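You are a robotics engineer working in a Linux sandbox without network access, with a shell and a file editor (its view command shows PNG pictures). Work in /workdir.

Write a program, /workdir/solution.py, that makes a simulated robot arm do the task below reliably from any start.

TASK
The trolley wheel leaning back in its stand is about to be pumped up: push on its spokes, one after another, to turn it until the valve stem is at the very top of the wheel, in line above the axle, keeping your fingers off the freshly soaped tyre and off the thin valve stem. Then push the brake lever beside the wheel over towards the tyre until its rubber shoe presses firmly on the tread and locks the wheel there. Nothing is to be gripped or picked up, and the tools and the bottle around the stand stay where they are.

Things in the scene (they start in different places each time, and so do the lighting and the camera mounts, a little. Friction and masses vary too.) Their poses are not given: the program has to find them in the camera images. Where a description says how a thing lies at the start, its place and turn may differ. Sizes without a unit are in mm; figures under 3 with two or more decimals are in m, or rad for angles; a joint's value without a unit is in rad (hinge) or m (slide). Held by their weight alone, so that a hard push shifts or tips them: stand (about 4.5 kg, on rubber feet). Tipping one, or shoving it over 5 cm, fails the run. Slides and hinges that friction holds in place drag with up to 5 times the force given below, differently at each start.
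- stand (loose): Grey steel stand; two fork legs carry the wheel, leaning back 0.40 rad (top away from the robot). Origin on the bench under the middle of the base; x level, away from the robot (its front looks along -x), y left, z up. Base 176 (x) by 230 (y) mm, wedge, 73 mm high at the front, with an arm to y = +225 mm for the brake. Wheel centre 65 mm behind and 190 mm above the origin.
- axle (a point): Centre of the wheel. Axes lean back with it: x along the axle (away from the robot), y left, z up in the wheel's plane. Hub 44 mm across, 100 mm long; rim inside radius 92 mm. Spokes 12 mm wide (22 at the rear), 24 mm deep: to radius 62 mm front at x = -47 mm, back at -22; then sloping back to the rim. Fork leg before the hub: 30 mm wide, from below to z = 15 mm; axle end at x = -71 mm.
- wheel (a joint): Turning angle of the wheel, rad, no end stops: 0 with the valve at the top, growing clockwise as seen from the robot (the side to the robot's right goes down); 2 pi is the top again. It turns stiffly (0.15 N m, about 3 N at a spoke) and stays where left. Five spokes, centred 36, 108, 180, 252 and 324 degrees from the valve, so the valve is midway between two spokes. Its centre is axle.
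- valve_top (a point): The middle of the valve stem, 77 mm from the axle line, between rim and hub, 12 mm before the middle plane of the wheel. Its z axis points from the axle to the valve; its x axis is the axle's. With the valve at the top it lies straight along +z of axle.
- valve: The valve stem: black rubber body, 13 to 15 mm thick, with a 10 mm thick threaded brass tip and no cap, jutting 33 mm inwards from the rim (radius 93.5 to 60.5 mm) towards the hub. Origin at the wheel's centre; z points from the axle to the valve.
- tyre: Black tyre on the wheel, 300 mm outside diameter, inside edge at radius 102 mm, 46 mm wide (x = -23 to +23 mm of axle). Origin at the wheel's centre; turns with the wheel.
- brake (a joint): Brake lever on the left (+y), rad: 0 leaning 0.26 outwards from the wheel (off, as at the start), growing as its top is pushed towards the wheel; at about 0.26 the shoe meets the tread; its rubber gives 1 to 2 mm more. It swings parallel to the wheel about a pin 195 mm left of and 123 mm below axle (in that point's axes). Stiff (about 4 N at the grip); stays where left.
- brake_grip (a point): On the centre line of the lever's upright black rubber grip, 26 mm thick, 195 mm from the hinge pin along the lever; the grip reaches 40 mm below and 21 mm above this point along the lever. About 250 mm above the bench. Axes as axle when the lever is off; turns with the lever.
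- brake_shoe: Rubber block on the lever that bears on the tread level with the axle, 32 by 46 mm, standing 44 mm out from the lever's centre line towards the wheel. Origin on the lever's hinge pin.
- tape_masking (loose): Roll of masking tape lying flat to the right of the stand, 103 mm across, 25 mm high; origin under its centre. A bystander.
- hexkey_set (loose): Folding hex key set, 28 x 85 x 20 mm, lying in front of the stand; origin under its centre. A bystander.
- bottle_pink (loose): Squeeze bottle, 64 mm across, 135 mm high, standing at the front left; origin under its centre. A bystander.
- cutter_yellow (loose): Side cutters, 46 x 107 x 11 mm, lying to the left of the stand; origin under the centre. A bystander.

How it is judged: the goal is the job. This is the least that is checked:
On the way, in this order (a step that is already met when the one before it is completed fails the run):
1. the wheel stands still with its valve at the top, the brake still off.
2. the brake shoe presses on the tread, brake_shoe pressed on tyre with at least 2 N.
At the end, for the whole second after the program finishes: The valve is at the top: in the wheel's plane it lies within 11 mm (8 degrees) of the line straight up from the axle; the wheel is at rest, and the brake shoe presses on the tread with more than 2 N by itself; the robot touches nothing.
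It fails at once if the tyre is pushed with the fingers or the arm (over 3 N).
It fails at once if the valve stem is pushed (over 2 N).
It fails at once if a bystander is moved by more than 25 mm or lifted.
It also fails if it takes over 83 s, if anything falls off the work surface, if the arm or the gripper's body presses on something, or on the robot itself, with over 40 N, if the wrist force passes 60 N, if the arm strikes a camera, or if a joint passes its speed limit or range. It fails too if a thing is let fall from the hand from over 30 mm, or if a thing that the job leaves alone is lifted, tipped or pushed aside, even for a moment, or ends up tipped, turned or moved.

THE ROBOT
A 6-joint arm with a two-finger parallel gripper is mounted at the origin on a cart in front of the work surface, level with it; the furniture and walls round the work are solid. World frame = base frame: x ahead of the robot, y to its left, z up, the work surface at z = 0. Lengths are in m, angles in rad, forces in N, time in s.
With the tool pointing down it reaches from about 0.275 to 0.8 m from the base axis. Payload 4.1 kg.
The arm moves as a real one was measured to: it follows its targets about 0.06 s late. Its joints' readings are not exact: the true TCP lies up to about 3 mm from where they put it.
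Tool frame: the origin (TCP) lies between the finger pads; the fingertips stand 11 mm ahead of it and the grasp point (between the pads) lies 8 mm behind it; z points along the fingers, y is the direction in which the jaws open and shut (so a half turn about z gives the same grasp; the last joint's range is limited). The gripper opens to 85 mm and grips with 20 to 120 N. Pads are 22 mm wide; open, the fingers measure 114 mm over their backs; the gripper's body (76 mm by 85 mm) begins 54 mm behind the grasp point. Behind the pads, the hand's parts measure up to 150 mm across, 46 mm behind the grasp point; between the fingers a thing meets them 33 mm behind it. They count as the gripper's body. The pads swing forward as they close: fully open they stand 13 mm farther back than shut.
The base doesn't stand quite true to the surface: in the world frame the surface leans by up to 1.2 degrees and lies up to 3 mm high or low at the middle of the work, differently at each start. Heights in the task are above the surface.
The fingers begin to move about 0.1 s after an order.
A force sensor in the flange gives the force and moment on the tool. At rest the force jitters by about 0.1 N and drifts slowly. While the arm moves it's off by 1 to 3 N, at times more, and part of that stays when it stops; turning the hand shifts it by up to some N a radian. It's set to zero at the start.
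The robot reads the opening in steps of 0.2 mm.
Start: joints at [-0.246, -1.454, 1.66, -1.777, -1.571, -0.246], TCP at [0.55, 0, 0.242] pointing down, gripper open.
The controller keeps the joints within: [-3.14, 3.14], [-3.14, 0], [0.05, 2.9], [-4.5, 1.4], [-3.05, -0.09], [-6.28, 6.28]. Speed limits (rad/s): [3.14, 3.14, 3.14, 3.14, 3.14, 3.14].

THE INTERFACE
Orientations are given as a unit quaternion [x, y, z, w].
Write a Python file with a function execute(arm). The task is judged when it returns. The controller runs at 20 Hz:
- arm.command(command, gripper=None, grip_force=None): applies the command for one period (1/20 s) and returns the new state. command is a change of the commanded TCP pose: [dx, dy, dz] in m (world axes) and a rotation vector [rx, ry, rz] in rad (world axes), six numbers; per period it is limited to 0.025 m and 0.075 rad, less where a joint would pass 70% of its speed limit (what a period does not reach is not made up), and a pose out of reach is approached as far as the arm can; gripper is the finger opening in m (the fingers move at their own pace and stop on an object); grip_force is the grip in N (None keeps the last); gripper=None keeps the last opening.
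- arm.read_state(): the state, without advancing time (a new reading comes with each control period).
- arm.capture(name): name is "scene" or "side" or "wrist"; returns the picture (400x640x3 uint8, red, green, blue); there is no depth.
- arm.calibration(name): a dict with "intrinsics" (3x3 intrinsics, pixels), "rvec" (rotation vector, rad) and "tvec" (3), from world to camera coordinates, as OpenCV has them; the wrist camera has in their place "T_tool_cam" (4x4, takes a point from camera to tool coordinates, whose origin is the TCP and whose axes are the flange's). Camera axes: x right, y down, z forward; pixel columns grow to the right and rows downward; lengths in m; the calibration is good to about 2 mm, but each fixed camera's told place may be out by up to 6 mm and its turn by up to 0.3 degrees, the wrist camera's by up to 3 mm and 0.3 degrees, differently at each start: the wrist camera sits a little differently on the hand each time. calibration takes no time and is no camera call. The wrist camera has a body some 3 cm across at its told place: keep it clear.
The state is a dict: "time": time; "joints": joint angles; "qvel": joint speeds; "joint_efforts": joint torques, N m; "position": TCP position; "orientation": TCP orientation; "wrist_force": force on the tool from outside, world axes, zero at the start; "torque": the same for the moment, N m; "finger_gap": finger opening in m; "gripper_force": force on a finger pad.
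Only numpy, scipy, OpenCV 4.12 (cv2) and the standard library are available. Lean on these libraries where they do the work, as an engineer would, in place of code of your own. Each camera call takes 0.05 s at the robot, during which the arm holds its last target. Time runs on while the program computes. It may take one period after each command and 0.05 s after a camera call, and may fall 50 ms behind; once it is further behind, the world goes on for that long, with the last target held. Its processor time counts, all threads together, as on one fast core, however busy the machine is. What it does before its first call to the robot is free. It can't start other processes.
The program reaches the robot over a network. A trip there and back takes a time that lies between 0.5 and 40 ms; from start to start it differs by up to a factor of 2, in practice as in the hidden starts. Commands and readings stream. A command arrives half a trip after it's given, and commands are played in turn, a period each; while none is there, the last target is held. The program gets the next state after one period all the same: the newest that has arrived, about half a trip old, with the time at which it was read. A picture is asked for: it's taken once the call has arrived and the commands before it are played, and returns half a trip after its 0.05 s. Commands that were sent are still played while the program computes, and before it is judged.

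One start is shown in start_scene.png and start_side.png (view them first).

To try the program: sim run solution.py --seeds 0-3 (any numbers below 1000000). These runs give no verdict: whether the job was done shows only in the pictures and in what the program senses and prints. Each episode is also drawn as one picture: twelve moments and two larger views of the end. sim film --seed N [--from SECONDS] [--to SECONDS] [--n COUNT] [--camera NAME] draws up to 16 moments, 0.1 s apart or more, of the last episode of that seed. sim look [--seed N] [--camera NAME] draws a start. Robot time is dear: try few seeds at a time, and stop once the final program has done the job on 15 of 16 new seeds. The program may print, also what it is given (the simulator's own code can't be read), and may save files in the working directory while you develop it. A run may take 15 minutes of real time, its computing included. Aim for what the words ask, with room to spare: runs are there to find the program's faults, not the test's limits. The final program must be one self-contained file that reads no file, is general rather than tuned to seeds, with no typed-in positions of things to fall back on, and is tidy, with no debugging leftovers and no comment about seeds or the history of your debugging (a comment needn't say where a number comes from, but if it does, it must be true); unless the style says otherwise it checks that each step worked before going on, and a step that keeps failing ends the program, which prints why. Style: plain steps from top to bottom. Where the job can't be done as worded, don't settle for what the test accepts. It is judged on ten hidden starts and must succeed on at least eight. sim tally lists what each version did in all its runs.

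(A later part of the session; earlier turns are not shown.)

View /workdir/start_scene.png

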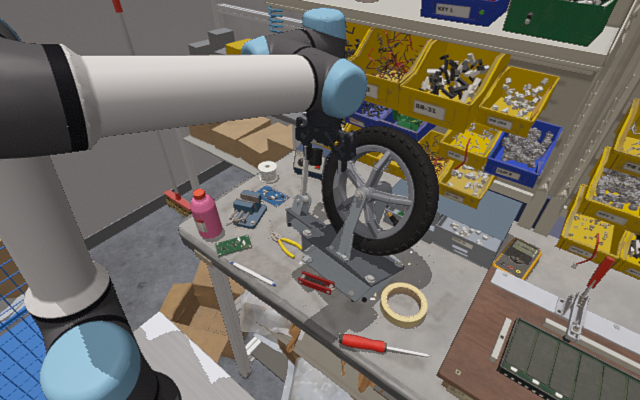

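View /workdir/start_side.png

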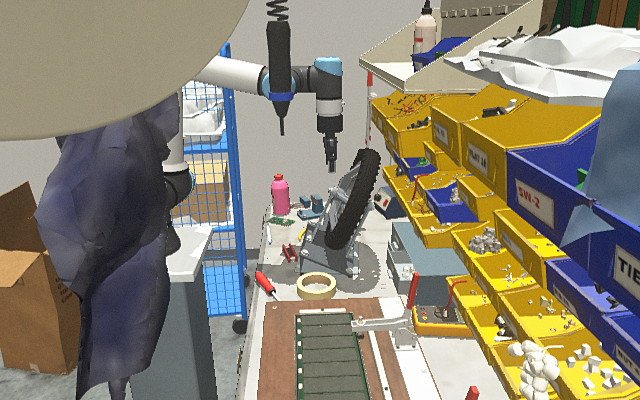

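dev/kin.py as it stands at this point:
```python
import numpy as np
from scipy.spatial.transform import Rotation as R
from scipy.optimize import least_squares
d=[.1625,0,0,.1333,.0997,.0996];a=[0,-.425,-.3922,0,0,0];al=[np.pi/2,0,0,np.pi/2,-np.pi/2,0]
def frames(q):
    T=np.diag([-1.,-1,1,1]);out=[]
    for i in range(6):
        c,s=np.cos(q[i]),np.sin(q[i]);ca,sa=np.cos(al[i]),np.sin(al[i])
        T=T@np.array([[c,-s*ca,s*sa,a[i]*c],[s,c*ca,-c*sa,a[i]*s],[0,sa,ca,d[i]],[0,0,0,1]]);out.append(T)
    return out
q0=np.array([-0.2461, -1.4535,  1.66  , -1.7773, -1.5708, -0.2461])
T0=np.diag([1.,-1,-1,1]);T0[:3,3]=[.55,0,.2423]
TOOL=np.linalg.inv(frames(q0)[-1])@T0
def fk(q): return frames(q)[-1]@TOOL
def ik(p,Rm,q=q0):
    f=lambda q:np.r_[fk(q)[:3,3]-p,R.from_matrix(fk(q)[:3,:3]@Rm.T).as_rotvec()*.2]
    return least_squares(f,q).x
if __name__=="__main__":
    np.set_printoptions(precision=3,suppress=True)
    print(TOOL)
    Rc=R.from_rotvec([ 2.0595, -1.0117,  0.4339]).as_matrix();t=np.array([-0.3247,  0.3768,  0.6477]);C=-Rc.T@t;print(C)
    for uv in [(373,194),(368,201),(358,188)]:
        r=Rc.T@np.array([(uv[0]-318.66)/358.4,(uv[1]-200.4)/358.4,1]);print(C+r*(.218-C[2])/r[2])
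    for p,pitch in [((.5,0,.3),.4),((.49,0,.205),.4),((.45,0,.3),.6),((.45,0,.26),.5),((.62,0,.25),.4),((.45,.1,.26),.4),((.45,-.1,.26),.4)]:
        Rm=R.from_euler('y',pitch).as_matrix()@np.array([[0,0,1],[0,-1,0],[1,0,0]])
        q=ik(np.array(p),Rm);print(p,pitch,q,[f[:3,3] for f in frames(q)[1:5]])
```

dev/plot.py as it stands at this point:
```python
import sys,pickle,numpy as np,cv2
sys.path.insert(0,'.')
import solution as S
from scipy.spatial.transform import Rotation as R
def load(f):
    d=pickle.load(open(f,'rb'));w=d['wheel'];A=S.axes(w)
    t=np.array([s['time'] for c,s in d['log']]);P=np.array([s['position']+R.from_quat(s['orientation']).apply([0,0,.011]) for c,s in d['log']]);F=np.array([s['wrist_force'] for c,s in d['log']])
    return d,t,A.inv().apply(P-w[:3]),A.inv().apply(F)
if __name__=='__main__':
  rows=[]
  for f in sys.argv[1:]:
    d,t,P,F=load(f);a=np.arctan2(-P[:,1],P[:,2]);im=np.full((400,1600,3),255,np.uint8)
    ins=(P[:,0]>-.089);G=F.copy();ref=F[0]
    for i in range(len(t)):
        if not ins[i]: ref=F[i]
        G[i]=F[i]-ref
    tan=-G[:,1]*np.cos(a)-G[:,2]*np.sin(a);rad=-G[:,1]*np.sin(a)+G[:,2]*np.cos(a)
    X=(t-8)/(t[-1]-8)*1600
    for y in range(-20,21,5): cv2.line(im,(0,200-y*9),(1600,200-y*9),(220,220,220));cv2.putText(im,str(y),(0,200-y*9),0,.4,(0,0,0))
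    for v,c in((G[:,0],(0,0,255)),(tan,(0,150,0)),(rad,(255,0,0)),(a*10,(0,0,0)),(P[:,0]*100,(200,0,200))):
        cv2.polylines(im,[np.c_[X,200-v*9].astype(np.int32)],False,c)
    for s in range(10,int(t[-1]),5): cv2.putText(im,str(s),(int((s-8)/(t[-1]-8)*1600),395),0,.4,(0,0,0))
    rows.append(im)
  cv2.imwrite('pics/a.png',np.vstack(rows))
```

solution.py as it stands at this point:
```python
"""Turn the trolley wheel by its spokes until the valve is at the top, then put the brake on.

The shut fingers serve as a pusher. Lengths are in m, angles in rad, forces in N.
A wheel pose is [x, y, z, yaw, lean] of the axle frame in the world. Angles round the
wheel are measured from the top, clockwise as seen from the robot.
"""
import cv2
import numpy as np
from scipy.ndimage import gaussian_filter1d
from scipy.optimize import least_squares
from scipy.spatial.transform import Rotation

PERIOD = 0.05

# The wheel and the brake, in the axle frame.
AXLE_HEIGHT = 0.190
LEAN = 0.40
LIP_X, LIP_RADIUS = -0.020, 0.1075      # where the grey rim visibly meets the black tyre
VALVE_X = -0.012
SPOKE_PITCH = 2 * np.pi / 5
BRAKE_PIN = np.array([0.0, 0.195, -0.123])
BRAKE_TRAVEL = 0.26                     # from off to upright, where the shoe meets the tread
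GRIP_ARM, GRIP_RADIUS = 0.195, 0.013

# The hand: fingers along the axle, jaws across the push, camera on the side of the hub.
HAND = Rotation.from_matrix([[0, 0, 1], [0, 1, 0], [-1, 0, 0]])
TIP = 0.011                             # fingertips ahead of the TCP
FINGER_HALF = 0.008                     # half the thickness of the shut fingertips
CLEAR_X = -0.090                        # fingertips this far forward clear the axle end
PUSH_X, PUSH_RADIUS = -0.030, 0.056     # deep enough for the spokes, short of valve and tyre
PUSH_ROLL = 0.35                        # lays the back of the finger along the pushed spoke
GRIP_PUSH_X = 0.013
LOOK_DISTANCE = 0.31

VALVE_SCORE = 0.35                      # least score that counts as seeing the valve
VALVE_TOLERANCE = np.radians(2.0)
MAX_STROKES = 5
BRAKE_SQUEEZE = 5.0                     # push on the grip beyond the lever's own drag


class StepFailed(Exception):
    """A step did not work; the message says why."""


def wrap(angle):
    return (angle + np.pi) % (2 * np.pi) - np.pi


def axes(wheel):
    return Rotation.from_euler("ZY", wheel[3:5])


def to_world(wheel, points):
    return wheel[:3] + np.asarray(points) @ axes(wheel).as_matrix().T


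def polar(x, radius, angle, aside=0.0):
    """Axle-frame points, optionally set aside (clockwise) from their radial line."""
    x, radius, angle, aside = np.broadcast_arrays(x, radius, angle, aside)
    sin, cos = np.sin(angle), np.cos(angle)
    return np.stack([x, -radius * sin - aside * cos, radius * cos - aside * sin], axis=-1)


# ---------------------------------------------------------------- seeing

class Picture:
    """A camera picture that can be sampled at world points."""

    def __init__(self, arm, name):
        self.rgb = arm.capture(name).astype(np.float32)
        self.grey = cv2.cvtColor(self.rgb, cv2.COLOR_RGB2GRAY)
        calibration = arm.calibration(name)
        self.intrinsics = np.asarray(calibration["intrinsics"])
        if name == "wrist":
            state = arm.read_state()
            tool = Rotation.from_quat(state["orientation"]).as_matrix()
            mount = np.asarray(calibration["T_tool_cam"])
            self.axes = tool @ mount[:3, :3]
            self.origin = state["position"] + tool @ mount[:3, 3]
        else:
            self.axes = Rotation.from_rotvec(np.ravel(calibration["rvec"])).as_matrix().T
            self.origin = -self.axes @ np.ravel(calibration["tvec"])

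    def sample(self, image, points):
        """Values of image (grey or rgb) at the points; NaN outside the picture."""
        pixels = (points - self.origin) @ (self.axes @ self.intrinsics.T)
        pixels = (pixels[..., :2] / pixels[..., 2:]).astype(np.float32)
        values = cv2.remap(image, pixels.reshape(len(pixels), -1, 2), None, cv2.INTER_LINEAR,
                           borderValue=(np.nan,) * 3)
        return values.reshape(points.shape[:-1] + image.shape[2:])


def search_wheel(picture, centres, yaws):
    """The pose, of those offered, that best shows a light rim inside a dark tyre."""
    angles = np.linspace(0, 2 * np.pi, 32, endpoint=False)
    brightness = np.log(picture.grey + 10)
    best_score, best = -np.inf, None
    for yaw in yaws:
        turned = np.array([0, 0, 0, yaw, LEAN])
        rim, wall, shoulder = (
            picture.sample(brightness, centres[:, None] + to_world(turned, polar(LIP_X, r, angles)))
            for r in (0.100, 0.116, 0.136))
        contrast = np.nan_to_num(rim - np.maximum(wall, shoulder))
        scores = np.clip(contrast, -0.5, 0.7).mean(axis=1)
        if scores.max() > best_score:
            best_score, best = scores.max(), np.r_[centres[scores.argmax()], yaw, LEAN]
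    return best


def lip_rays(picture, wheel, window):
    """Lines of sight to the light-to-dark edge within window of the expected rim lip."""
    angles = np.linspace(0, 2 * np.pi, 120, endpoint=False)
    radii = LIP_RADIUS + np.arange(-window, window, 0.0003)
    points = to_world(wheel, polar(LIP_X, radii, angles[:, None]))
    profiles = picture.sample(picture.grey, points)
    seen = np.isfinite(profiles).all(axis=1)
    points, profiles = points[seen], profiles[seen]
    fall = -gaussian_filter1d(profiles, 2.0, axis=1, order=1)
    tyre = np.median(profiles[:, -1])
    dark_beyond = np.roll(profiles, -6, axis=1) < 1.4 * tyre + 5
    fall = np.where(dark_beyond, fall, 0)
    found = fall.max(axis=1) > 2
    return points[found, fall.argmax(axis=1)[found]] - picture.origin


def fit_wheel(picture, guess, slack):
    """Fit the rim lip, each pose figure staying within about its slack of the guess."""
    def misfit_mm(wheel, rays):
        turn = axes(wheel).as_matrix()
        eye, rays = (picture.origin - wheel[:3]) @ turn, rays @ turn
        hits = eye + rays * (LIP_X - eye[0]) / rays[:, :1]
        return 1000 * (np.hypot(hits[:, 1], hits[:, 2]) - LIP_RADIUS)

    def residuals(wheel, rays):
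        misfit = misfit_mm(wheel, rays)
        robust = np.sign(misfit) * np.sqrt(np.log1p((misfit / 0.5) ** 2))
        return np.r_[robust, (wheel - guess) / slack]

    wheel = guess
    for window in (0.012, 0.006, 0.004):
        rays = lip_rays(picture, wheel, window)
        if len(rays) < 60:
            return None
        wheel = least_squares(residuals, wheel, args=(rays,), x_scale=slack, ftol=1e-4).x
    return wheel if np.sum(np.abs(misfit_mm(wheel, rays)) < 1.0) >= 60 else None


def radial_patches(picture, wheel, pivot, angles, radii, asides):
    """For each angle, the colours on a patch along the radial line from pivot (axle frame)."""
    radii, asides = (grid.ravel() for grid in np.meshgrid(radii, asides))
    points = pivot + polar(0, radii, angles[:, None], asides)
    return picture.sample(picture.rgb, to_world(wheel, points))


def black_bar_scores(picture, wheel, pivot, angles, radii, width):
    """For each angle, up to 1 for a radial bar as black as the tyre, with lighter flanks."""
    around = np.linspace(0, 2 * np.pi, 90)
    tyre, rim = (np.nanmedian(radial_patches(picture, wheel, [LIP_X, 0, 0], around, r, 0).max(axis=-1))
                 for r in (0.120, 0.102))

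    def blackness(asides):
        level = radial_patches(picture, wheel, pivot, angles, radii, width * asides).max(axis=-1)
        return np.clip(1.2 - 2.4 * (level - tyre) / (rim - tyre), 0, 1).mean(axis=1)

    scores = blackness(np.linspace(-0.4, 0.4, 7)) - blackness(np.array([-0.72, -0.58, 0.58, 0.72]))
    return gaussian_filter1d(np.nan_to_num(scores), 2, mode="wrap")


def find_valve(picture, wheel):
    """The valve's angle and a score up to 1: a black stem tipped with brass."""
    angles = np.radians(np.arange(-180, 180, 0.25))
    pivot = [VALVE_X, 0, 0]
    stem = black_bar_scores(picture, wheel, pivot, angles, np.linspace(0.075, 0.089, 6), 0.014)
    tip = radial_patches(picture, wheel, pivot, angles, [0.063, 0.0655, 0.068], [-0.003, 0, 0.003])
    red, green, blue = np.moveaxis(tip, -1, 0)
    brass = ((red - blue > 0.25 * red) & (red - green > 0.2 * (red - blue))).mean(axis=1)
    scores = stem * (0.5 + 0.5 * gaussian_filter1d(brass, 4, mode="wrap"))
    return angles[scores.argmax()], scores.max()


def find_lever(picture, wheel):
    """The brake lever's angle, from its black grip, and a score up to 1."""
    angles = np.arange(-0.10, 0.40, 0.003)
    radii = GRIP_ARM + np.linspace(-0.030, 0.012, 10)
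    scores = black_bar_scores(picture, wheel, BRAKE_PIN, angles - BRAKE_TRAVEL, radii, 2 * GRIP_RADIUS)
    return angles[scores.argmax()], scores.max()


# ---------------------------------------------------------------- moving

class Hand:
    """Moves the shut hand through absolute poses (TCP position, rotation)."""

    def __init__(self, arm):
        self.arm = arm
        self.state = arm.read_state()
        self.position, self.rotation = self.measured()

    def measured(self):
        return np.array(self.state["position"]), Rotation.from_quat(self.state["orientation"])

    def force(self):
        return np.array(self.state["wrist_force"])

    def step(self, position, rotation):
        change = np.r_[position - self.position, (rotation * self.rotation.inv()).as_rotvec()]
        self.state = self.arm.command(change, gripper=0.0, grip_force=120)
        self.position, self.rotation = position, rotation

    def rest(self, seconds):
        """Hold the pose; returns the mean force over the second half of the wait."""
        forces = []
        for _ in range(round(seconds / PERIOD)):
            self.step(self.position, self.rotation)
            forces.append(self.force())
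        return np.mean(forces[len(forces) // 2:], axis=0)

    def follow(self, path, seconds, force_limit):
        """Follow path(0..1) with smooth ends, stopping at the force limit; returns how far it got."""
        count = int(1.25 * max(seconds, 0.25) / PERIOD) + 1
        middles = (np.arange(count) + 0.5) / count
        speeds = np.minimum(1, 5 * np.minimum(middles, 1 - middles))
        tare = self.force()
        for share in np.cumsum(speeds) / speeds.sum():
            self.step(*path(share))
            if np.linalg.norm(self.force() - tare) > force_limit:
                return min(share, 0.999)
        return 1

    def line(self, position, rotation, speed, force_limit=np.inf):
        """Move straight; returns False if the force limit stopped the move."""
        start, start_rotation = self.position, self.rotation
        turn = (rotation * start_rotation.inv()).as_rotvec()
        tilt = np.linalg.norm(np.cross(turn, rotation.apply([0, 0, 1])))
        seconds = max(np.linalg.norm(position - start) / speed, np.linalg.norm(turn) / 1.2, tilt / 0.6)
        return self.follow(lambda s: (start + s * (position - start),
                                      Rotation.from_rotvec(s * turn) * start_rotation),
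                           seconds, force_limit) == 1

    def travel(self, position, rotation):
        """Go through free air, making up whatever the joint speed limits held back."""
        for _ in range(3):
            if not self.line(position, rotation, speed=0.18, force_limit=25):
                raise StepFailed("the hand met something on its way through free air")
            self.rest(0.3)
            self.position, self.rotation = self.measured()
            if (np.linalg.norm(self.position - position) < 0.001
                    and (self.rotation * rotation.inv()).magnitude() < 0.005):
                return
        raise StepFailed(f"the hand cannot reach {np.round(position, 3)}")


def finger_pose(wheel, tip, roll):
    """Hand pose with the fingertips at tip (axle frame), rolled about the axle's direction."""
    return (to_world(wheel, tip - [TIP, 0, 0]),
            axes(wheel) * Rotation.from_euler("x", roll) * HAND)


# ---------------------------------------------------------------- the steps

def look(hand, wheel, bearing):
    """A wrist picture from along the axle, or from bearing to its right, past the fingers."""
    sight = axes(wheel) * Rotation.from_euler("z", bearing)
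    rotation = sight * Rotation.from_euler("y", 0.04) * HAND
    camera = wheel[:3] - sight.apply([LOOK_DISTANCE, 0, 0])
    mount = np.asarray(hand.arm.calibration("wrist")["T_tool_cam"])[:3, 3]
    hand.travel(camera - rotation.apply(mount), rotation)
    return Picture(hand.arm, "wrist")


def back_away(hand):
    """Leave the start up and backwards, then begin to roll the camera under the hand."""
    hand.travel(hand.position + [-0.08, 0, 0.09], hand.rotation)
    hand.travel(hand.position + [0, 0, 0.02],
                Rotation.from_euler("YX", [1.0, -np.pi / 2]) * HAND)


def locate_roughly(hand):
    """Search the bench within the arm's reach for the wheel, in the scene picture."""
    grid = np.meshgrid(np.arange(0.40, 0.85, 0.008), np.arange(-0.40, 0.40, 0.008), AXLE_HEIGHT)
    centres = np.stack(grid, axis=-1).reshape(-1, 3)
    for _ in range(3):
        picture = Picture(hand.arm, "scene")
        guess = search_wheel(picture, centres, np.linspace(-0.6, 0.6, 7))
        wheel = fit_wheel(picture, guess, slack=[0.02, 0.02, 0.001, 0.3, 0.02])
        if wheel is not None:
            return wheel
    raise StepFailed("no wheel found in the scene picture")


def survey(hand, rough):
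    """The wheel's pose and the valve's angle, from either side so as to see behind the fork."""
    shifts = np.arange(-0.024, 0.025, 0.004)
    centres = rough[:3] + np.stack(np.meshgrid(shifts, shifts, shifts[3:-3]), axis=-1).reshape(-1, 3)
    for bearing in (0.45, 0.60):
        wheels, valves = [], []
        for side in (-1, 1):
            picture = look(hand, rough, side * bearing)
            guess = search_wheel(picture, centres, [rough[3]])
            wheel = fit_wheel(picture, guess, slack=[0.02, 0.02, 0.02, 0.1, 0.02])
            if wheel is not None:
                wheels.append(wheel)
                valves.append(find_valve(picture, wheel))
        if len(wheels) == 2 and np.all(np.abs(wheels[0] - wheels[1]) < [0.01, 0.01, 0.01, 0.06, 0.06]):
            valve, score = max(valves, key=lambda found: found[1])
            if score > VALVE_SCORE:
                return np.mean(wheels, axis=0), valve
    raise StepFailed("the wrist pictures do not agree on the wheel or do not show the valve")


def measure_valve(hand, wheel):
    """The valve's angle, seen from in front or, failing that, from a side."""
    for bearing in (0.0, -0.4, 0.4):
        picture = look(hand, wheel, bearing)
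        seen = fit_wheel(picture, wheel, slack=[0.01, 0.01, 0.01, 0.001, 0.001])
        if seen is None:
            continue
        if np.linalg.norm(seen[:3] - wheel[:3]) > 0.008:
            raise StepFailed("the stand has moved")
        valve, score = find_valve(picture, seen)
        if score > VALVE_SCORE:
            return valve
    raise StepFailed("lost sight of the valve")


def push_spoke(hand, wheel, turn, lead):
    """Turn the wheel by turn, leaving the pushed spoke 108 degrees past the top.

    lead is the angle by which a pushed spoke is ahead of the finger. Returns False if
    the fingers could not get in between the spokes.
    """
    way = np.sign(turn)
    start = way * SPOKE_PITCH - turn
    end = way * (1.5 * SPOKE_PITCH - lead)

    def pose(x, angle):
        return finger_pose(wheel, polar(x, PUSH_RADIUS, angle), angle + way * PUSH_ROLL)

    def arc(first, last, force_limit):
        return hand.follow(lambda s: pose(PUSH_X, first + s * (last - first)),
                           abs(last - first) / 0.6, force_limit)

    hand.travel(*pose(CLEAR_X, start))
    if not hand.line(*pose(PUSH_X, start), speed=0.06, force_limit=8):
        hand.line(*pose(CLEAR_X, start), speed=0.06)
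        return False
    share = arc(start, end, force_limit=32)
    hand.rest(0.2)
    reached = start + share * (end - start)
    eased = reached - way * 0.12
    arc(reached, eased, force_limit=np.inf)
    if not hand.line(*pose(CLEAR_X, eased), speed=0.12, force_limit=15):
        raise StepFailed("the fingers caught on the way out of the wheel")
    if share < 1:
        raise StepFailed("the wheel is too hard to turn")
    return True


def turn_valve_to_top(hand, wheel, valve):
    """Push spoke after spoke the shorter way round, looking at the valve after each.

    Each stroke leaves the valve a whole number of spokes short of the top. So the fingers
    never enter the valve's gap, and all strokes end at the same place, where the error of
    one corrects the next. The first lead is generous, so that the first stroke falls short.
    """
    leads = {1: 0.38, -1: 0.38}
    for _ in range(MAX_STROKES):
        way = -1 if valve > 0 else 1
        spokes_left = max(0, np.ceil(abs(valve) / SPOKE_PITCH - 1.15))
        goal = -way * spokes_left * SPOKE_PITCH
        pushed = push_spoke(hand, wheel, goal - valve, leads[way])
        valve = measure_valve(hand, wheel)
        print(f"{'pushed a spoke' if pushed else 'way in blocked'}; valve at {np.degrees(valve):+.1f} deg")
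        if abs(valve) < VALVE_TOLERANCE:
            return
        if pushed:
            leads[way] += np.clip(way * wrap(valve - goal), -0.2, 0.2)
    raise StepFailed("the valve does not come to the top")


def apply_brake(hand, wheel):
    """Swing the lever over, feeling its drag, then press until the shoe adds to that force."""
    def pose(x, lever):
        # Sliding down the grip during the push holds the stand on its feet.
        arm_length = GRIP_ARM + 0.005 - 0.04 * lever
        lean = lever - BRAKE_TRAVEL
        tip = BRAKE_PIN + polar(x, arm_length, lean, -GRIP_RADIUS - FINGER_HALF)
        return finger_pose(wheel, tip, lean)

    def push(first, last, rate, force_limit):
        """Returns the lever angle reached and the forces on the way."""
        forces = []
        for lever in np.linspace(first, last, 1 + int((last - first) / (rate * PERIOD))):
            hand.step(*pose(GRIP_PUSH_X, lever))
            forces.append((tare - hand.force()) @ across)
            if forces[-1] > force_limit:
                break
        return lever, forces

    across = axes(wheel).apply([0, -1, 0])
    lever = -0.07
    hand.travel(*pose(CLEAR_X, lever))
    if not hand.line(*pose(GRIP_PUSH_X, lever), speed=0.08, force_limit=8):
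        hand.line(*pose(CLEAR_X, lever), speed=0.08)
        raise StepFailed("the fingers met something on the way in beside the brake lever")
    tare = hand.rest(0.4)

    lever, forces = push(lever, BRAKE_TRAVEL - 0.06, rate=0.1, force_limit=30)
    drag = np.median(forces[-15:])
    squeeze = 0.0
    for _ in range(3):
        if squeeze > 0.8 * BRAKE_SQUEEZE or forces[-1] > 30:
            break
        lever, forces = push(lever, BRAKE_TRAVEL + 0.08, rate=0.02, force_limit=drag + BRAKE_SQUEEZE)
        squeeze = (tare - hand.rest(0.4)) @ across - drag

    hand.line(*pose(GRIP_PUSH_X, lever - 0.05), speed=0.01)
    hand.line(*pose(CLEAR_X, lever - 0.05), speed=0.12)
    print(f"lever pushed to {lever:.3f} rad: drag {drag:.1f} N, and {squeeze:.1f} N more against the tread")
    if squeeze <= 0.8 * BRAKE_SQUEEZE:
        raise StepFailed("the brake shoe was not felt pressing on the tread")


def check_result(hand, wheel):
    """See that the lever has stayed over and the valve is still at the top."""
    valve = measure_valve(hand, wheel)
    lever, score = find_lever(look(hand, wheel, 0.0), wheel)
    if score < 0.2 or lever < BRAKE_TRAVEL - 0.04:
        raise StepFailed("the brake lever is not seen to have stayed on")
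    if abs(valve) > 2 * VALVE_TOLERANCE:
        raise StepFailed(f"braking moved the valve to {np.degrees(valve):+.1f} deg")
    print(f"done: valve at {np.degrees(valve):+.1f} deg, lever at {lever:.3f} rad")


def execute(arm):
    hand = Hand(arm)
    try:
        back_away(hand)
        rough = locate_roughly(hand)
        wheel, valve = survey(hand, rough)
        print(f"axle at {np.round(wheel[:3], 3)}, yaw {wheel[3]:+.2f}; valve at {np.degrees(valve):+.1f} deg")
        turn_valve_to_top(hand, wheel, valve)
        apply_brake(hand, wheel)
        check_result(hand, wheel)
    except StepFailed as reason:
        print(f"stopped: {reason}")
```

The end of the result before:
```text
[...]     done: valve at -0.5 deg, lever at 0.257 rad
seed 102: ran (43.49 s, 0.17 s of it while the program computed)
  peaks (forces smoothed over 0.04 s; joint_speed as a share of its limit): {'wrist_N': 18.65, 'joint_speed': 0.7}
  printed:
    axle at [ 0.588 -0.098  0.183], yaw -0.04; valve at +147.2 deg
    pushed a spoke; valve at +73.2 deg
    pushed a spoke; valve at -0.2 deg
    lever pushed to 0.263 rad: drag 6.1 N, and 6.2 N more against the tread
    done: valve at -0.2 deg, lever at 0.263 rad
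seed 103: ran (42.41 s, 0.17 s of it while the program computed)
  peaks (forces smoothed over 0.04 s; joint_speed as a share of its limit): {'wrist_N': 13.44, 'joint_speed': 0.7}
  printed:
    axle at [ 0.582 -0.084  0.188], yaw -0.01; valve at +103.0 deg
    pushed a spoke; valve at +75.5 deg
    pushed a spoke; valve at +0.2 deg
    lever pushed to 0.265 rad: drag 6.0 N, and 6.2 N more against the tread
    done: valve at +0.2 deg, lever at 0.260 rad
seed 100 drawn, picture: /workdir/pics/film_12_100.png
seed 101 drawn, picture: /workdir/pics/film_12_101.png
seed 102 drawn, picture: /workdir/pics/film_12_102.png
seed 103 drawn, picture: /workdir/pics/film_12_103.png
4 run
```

```bash
cd /workdir; sim run solution.py --seeds 104-109
```

View /workdir/pics/film_12_102.png

```text
seed 104: ran (49.93 s, 0.17 s of it while the program computed)
  peaks (forces smoothed over 0.04 s; joint_speed as a share of its limit): {'wrist_N': 15.74, 'joint_speed': 0.65}
  printed:
    axle at [ 0.608 -0.057  0.188], yaw +0.20; valve at +155.2 deg
    pushed a spoke; valve at +147.5 deg
    pushed a spoke; valve at +72.2 deg
    pushed a spoke; valve at -0.2 deg
    lever pushed to 0.260 rad: drag 6.3 N, and 6.2 N more against the tread
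    done: valve at -0.2 deg, lever at 0.266 rad
seed 105: ran (43.04 s, 0.2 s of it while the program computed)
  peaks (forces smoothed over 0.04 s; joint_speed as a share of its limit): {'wrist_N': 18.31, 'joint_speed': 0.7}
  printed:
    axle at [ 0.598 -0.074  0.19 ], yaw +0.03; valve at +122.2 deg
    pushed a spoke; valve at +74.8 deg
    pushed a spoke; valve at -0.2 deg
    lever pushed to 0.268 rad: drag 6.3 N, and 6.0 N more against the tread
    done: valve at -0.2 deg, lever at 0.254 rad
seed 106: ran (50.04 s, 0.25 s of it while the program computed)
  peaks (forces smoothed over 0.04 s; joint_speed as a share of its limit): {'wrist_N': 13.9, 'joint_speed': 0.69}
  printed:
    axle at [ 0.622 -0.128  0.188], yaw +0.02; valve at +170.5 deg
    pushed a spoke; valve at +144.8 deg
    pushed a spoke; valve at +72.2 deg
    pushed a spoke; valve at -0.2 deg
    lever pushed to 0.263 rad: drag 5.8 N, and 6.3 N more against the tread
    done: valve at -0.2 deg, lever at 0.263 rad
seed 107: ran (42.49 s, 0.27 s of it while the program computed)
  peaks (forces smoothed over 0.04 s; joint_speed as a share of its limit): {'wrist_N': 13.99, 'joint_speed': 0.7}
  printed:
    axle at [ 0.616 -0.129  0.188], yaw +0.10; valve at +129.2 deg
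    pushed a spoke; valve at +73.0 deg
    pushed a spoke; valve at +0.0 deg
    lever pushed to 0.255 rad: drag 6.8 N, and 6.3 N more against the tread
    done: valve at +0.0 deg, lever at 0.257 rad
seed 108: ran (42.53 s, 0.18 s of it while the program computed)
  peaks (forces smoothed over 0.04 s; joint_speed as a share of its limit): {'wrist_N': 17.36, 'joint_speed': 0.7}
  printed:
    axle at [ 0.605 -0.139  0.192], yaw -0.03; valve at +110.0 deg
    pushed a spoke; valve at +76.8 deg
    pushed a spoke; valve at +0.0 deg
    lever pushed to 0.261 rad: drag 5.7 N, and 6.7 N more against the tread
    done: valve at +0.0 deg, lever at 0.260 rad
seed 109: ran (42.63 s, 0.17 s of it while the program computed)
  peaks (forces smoothed over 0.04 s; joint_speed as a share of its limit): {'wrist_N': 15.04, 'joint_speed': 0.7}
  printed:
    axle at [ 0.569 -0.14   0.193], yaw -0.13; valve at +111.5 deg
    pushed a spoke; valve at +74.0 deg
    pushed a spoke; valve at +0.2 deg
    lever pushed to 0.267 rad: drag 6.2 N, and 6.1 N more against the tread
    done: valve at +0.0 deg, lever at 0.251 rad
seed 104 drawn, picture: /workdir/pics/film_18_104.png
seed 105 drawn, picture: /workdir/pics/film_18_105.png
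seed 106 drawn, picture: /workdir/pics/film_18_106.png
seed 107 drawn, picture: /workdir/pics/film_18_107.png
seed 108 drawn, picture: /workdir/pics/film_18_108.png
seed 109 drawn, picture: /workdir/pics/film_18_109.png
6 run
```

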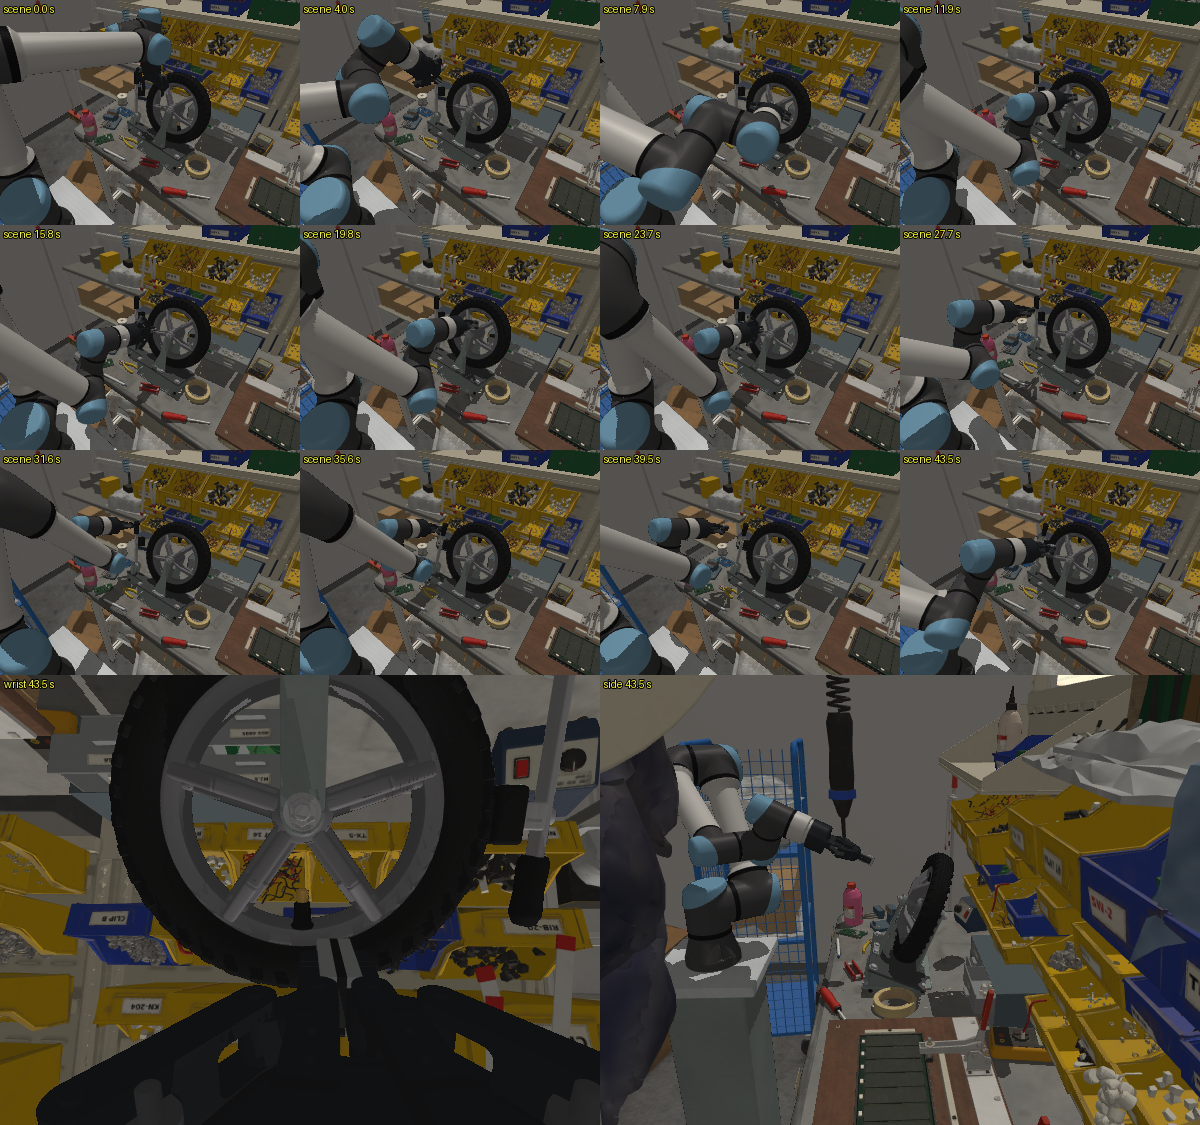

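```bash
cd /workdir; sim run solution.py --seeds 110-115 | grep -v drawn
```

```bash
cd /workdir; cat > dev/range.py <<'E'
import sys,itertools;sys.path[:0]=['dev','.']
from kin import *
import solution as S
np.set_printoptions(precision=2,suppress=True)
Q=[];D=[]
def seg(p,a,b):
    u=np.clip((p-a)@(b-a)/((b-a)@(b-a)),0,1);return np.linalg.norm(p-a-u*(b-a))
for x,y,yaw in itertools.product((.555,.645),(-.16,-.04),(-.28,.28)):
    w=np.array([x,y,.19,yaw,.4]);poses=[]
    for b in(-.6,-.45,0,.45,.6):
        s=S.axes(w)*R.from_euler('z',b);r=s*R.from_euler('y',.04)*S.HAND
        poses.append((w[:3]-s.apply([.31,0,0])-r.apply([.068,-.0145,-.132]),r))
    for X in(S.CLEAR_X,S.PUSH_X):
        for a in(-1.6,0,1.6): poses.append(S.finger_pose(w,S.polar(X,.056,a),a+np.sign(a)*.35))
    for X in(S.CLEAR_X,.013): poses.append(S.finger_pose(w,np.array([X,.28,.055]),-.33))
    for p,r in poses:
        q=ik(p,r.as_matrix(),np.array([-.8,-1.8,2.4,-3,-.9,2.6]));Q.append(q);F=frames(q)
        cam=p+r.apply([.068,-.0145,-.132]);z=F[1][:3,2]
        D.append([seg(cam,F[1][:3,3],F[2][:3,3]),seg(cam,F[2][:3,3],F[3][:3,3]),seg(F[4][:3,3],F[0][:3,3]+.138*z,F[1][:3,3]+.138*z),seg(F[3][:3,3],F[0][:3,3]+.138*z,F[1][:3,3]+.138*z),F[2][2,3]])
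print(np.min(Q,0),np.max(Q,0));print('cam-forearm, cam-wrist1, wrist2-upperarm, wrist1-upperarm, wrist1 height',np.min(D,0))
E
python3 dev/range.py
python3 - <<'E'
s=open('/workdir/solution.py').read()
s=s.replace("        way = -1 if valve > 0 else 1\n","        if valve > 2.0: valve -= 2*np.pi\n        way = -1 if valve > 0 else 1\n")
open('/workdir/dev/rec.py','w').write(s+"\nTOUCH=False\n"+open('/workdir/dev/rec_tail.py').read())
E
sim run dev/rec.py --seeds 0; python3 dev/plot.py data/r_32470.pkl
```

View /workdir/pics/a.png

```text
seed 110: ran (42.36 s, 0.23 s of it while the program computed)
  peaks (forces smoothed over 0.04 s; joint_speed as a share of its limit): {'wrist_N': 14.76, 'joint_speed': 0.7}
  printed:
    axle at [ 0.58  -0.102  0.191], yaw +0.03; valve at +109.5 deg
    pushed a spoke; valve at +75.2 deg
    pushed a spoke; valve at +0.2 deg
    lever pushed to 0.260 rad: drag 6.3 N, and 7.0 N more against the tread
    done: valve at +0.2 deg, lever at 0.263 rad
seed 111: ran (41.39 s, 0.2 s of it while the program computed)
  peaks (forces smoothed over 0.04 s; joint_speed as a share of its limit): {'wrist_N': 14.44, 'joint_speed': 0.66}
  printed:
    axle at [ 0.617 -0.138  0.192], yaw -0.09; valve at +98.3 deg
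    pushed a spoke; valve at +75.0 deg
    pushed a spoke; valve at +0.0 deg
    lever pushed to 0.257 rad: drag 6.8 N, and 6.1 N more against the tread
    done: valve at +0.0 deg, lever at 0.254 rad
seed 112: ran (40.89 s, 0.2 s of it while the program computed)
  peaks (forces smoothed over 0.04 s; joint_speed as a share of its limit): {'wrist_N': 14.0, 'joint_speed': 0.64}
  printed:
    axle at [ 0.588 -0.089  0.187], yaw +0.16; valve at +93.0 deg
    pushed a spoke; valve at +72.8 deg
    pushed a spoke; valve at +0.0 deg
    lever pushed to 0.258 rad: drag 6.6 N, and 6.3 N more against the tread
    done: valve at +0.0 deg, lever at 0.254 rad
seed 113: ran (43.23 s, 0.2 s of it while the program computed)
  peaks (forces smoothed over 0.04 s; joint_speed as a share of its limit): {'wrist_N': 14.91, 'joint_speed': 0.7}
  printed:
    axle at [ 0.605 -0.092  0.187], yaw -0.11; valve at +131.0 deg
    pushed a spoke; valve at +72.2 deg
    pushed a spoke; valve at -0.5 deg
    lever pushed to 0.268 rad: drag 6.2 N, and 5.3 N more against the tread
    done: valve at -0.2 deg, lever at 0.260 rad
seed 114: ran (42.61 s, 0.19 s of it while the program computed)
  peaks (forces smoothed over 0.04 s; joint_speed as a share of its limit): {'wrist_N': 13.49, 'joint_speed': 0.7}
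  printed:
    axle at [ 0.589 -0.126  0.189], yaw +0.09; valve at +139.0 deg
    pushed a spoke; valve at +74.0 deg
    pushed a spoke; valve at +0.0 deg
    lever pushed to 0.248 rad: drag 7.0 N, and 5.7 N more against the tread
    done: valve at +0.0 deg, lever at 0.254 rad
seed 115: ran (40.51 s, 0.18 s of it while the program computed)
  peaks (forces smoothed over 0.04 s; joint_speed as a share of its limit): {'wrist_N': 18.22, 'joint_speed': 0.65}
  printed:
    axle at [ 0.604 -0.063  0.184], yaw +0.13; valve at +89.0 deg
    pushed a spoke; valve at +72.2 deg
    pushed a spoke; valve at +0.0 deg
    lever pushed to 0.253 rad: drag 5.8 N, and 6.0 N more against the tread
    done: valve at +0.0 deg, lever at 0.257 rad
6 run
```

```text
[-1.39 -2.41  1.4  -3.94 -2.71 -0.17] [ 0.47 -0.98  2.78 -0.85 -0.37  5.03]
cam-forearm, cam-wrist1, wrist2-upperarm, wrist1-upperarm, wrist1 height [0.09 0.09 0.19 0.14 0.21]
seed 0: ran (51.44 s, 0.19 s of it while the program computed)
  peaks (forces smoothed over 0.04 s; joint_speed as a share of its limit): {'wrist_N': 13.31, 'joint_speed': 0.7}
  printed:
    axle at [ 0.594 -0.136  0.192], yaw -0.02; valve at +173.2 deg
    pushed a spoke; valve at -147.5 deg
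    pushed a spoke; valve at -72.5 deg
    pushed a spoke; valve at +0.5 deg
    lever pushed to 0.262 rad: drag 6.0 N, and 5.7 N more against the tread
    done: valve at +0.5 deg, lever at 0.263 rad
    data/r_32470.pkl
seed 0 drawn, picture: /workdir/pics/film_25_0.png
1 run
```

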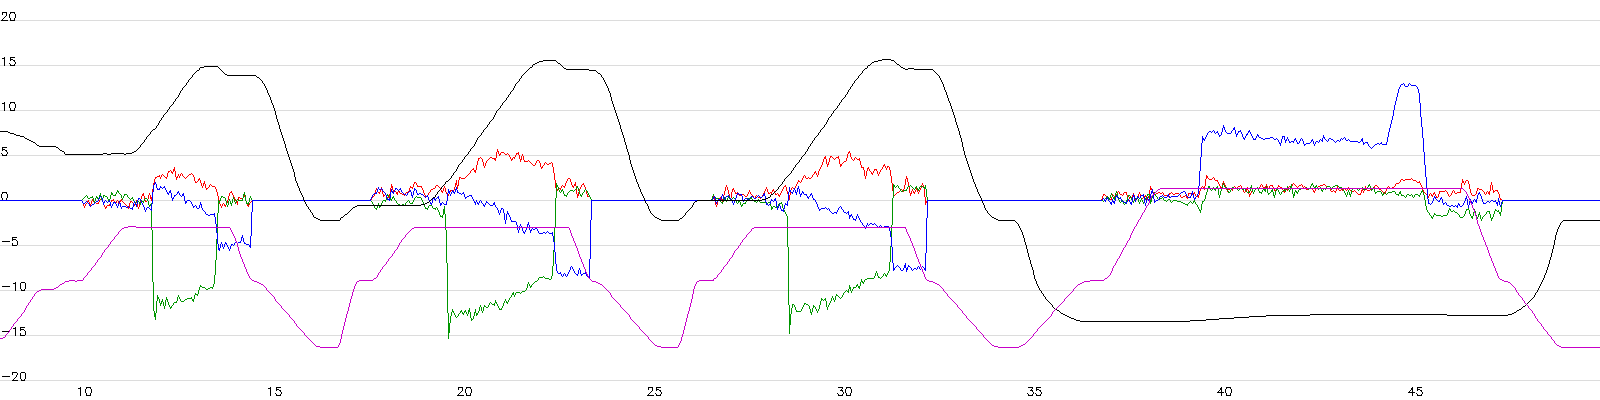

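```bash
cd /workdir; python3 - <<'E'
import cv2,glob,numpy as np
T=[]
for s in range(100,116):
    im=cv2.imread(glob.glob(f'pics/film_*_{s}.png')[0])
    w=cv2.resize(im[675:975,130:580],(360,240));w=(255*(w/255)**.65).astype(np.uint8)
    a=cv2.resize(im[80:225,60:240],(180,145));b=cv2.resize(im[530:675,960:1140],(180,145))
    t=np.vstack([w,np.hstack([a,b])]);cv2.putText(t,str(s),(5,20),0,.7,(0,0,255),2);T.append(t)
cv2.imwrite('pics/a.png',np.vstack([np.hstack(T[i:i+4]) for i in range(0,16,4)]))
E
sim tally; grep -n -i "dev\|seed" solution.py; sed -n 1,45p solution.py
```

View /workdir/pics/a.png

```text
version 1, dev/probe0.py: 1 runs, on seeds 0; peak wrist force 0 N, highest fall 0 mm, largest shift of a thing to be left alone 0 mm
version 2, dev/probe1.py: 2 runs, on seeds 0-1; peak wrist force 3 N, highest fall 0 mm, largest shift of a thing to be left alone 0 mm
version 3, dev/rec.py: 2 runs, on seeds 0-1; peak wrist force 15 N, highest fall 0 mm, largest shift of a thing to be left alone 0 mm
version 4, dev/rec.py: 3 runs, on seeds 1-3; peak wrist force 21 N, highest fall 0 mm, largest shift of a thing to be left alone 0 mm
version 5, solution.py as it stands: 16 runs, on seeds 100-115; peak wrist force 19 N, highest fall 0 mm, largest shift of a thing to be left alone 0 mm
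version 6, dev/rec.py: 1 runs, on seeds 0; peak wrist force 13 N, highest fall 0 mm, largest shift of a thing to be left alone 0 mm
"""Turn the trolley wheel by its spokes until the valve is at the top, then put the brake on.

The shut fingers serve as a pusher. Lengths are in m, angles in rad, forces in N.
A wheel pose is [x, y, z, yaw, lean] of the axle frame in the world. Angles round the
wheel are measured from the top, clockwise as seen from the robot.
"""
import cv2
import numpy as np
from scipy.ndimage import gaussian_filter1d
from scipy.optimize import least_squares
from scipy.spatial.transform import Rotation

PERIOD = 0.05

# The wheel and the brake, in the axle frame.
AXLE_HEIGHT = 0.190
LEAN = 0.40
LIP_X, LIP_RADIUS = -0.020, 0.1075      # where the grey rim visibly meets the black tyre
VALVE_X = -0.012
SPOKE_PITCH = 2 * np.pi / 5
BRAKE_PIN = np.array([0.0, 0.195, -0.123])
BRAKE_TRAVEL = 0.26                     # from off to upright, where the shoe meets the tread
GRIP_ARM, GRIP_RADIUS = 0.195, 0.013

# The hand: fingers along the axle, jaws across the push, camera on the side of the hub.
HAND = Rotation.from_matrix([[0, 0, 1], [0, 1, 0], [-1, 0, 0]])
TIP = 0.011                             # fingertips ahead of the TCP
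FINGER_HALF = 0.008                     # half the thickness of the shut fingertips
CLEAR_X = -0.090                        # fingertips this far forward clear the axle end
PUSH_X, PUSH_RADIUS = -0.030, 0.056     # deep enough for the spokes, short of valve and tyre
PUSH_ROLL = 0.35                        # lays the back of the finger along the pushed spoke
GRIP_PUSH_X = 0.013
LOOK_DISTANCE = 0.31

VALVE_SCORE = 0.35                      # least score that counts as seeing the valve
VALVE_TOLERANCE = np.radians(2.0)
MAX_STROKES = 5
BRAKE_SQUEEZE = 5.0                     # push on the grip beyond the lever's own drag


class StepFailed(Exception):
    """A step did not work; the message says why."""


def wrap(angle):
```

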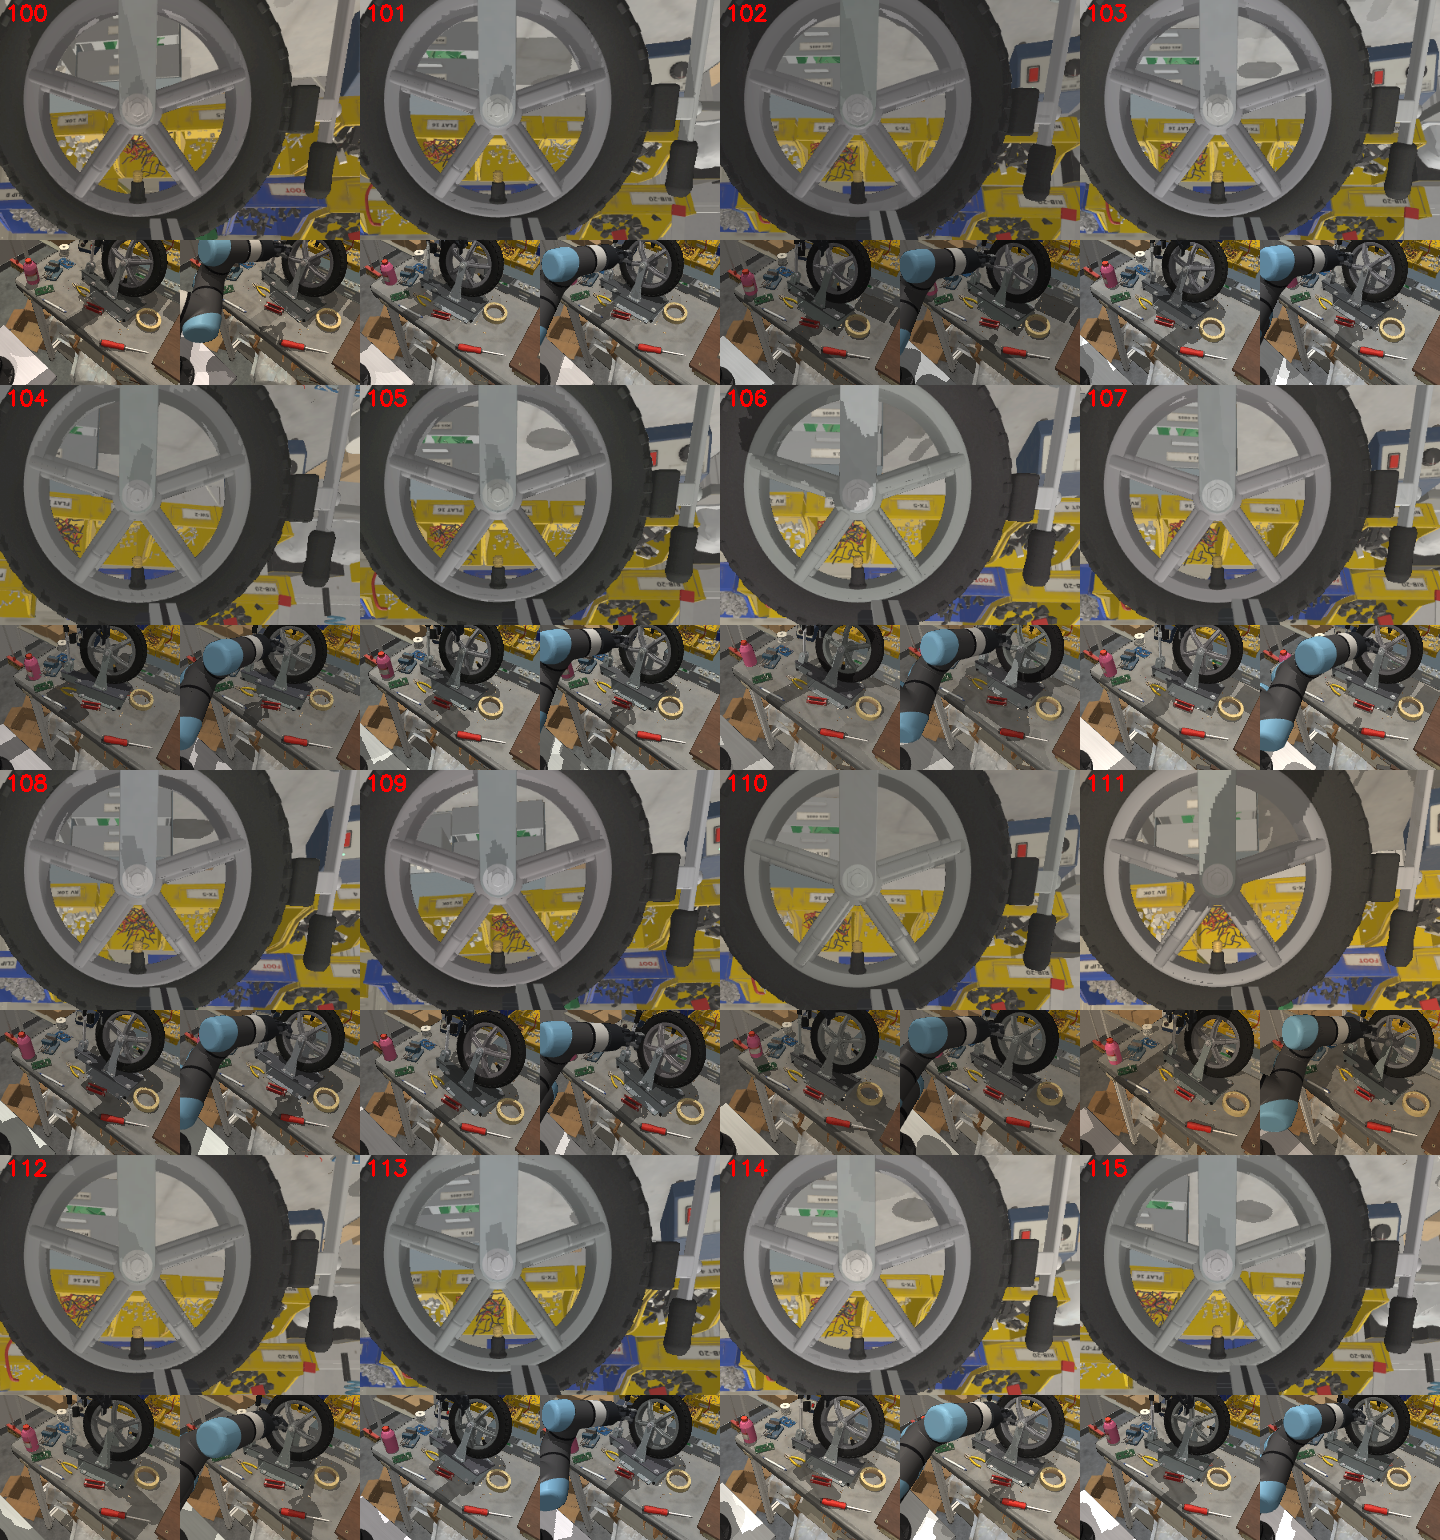

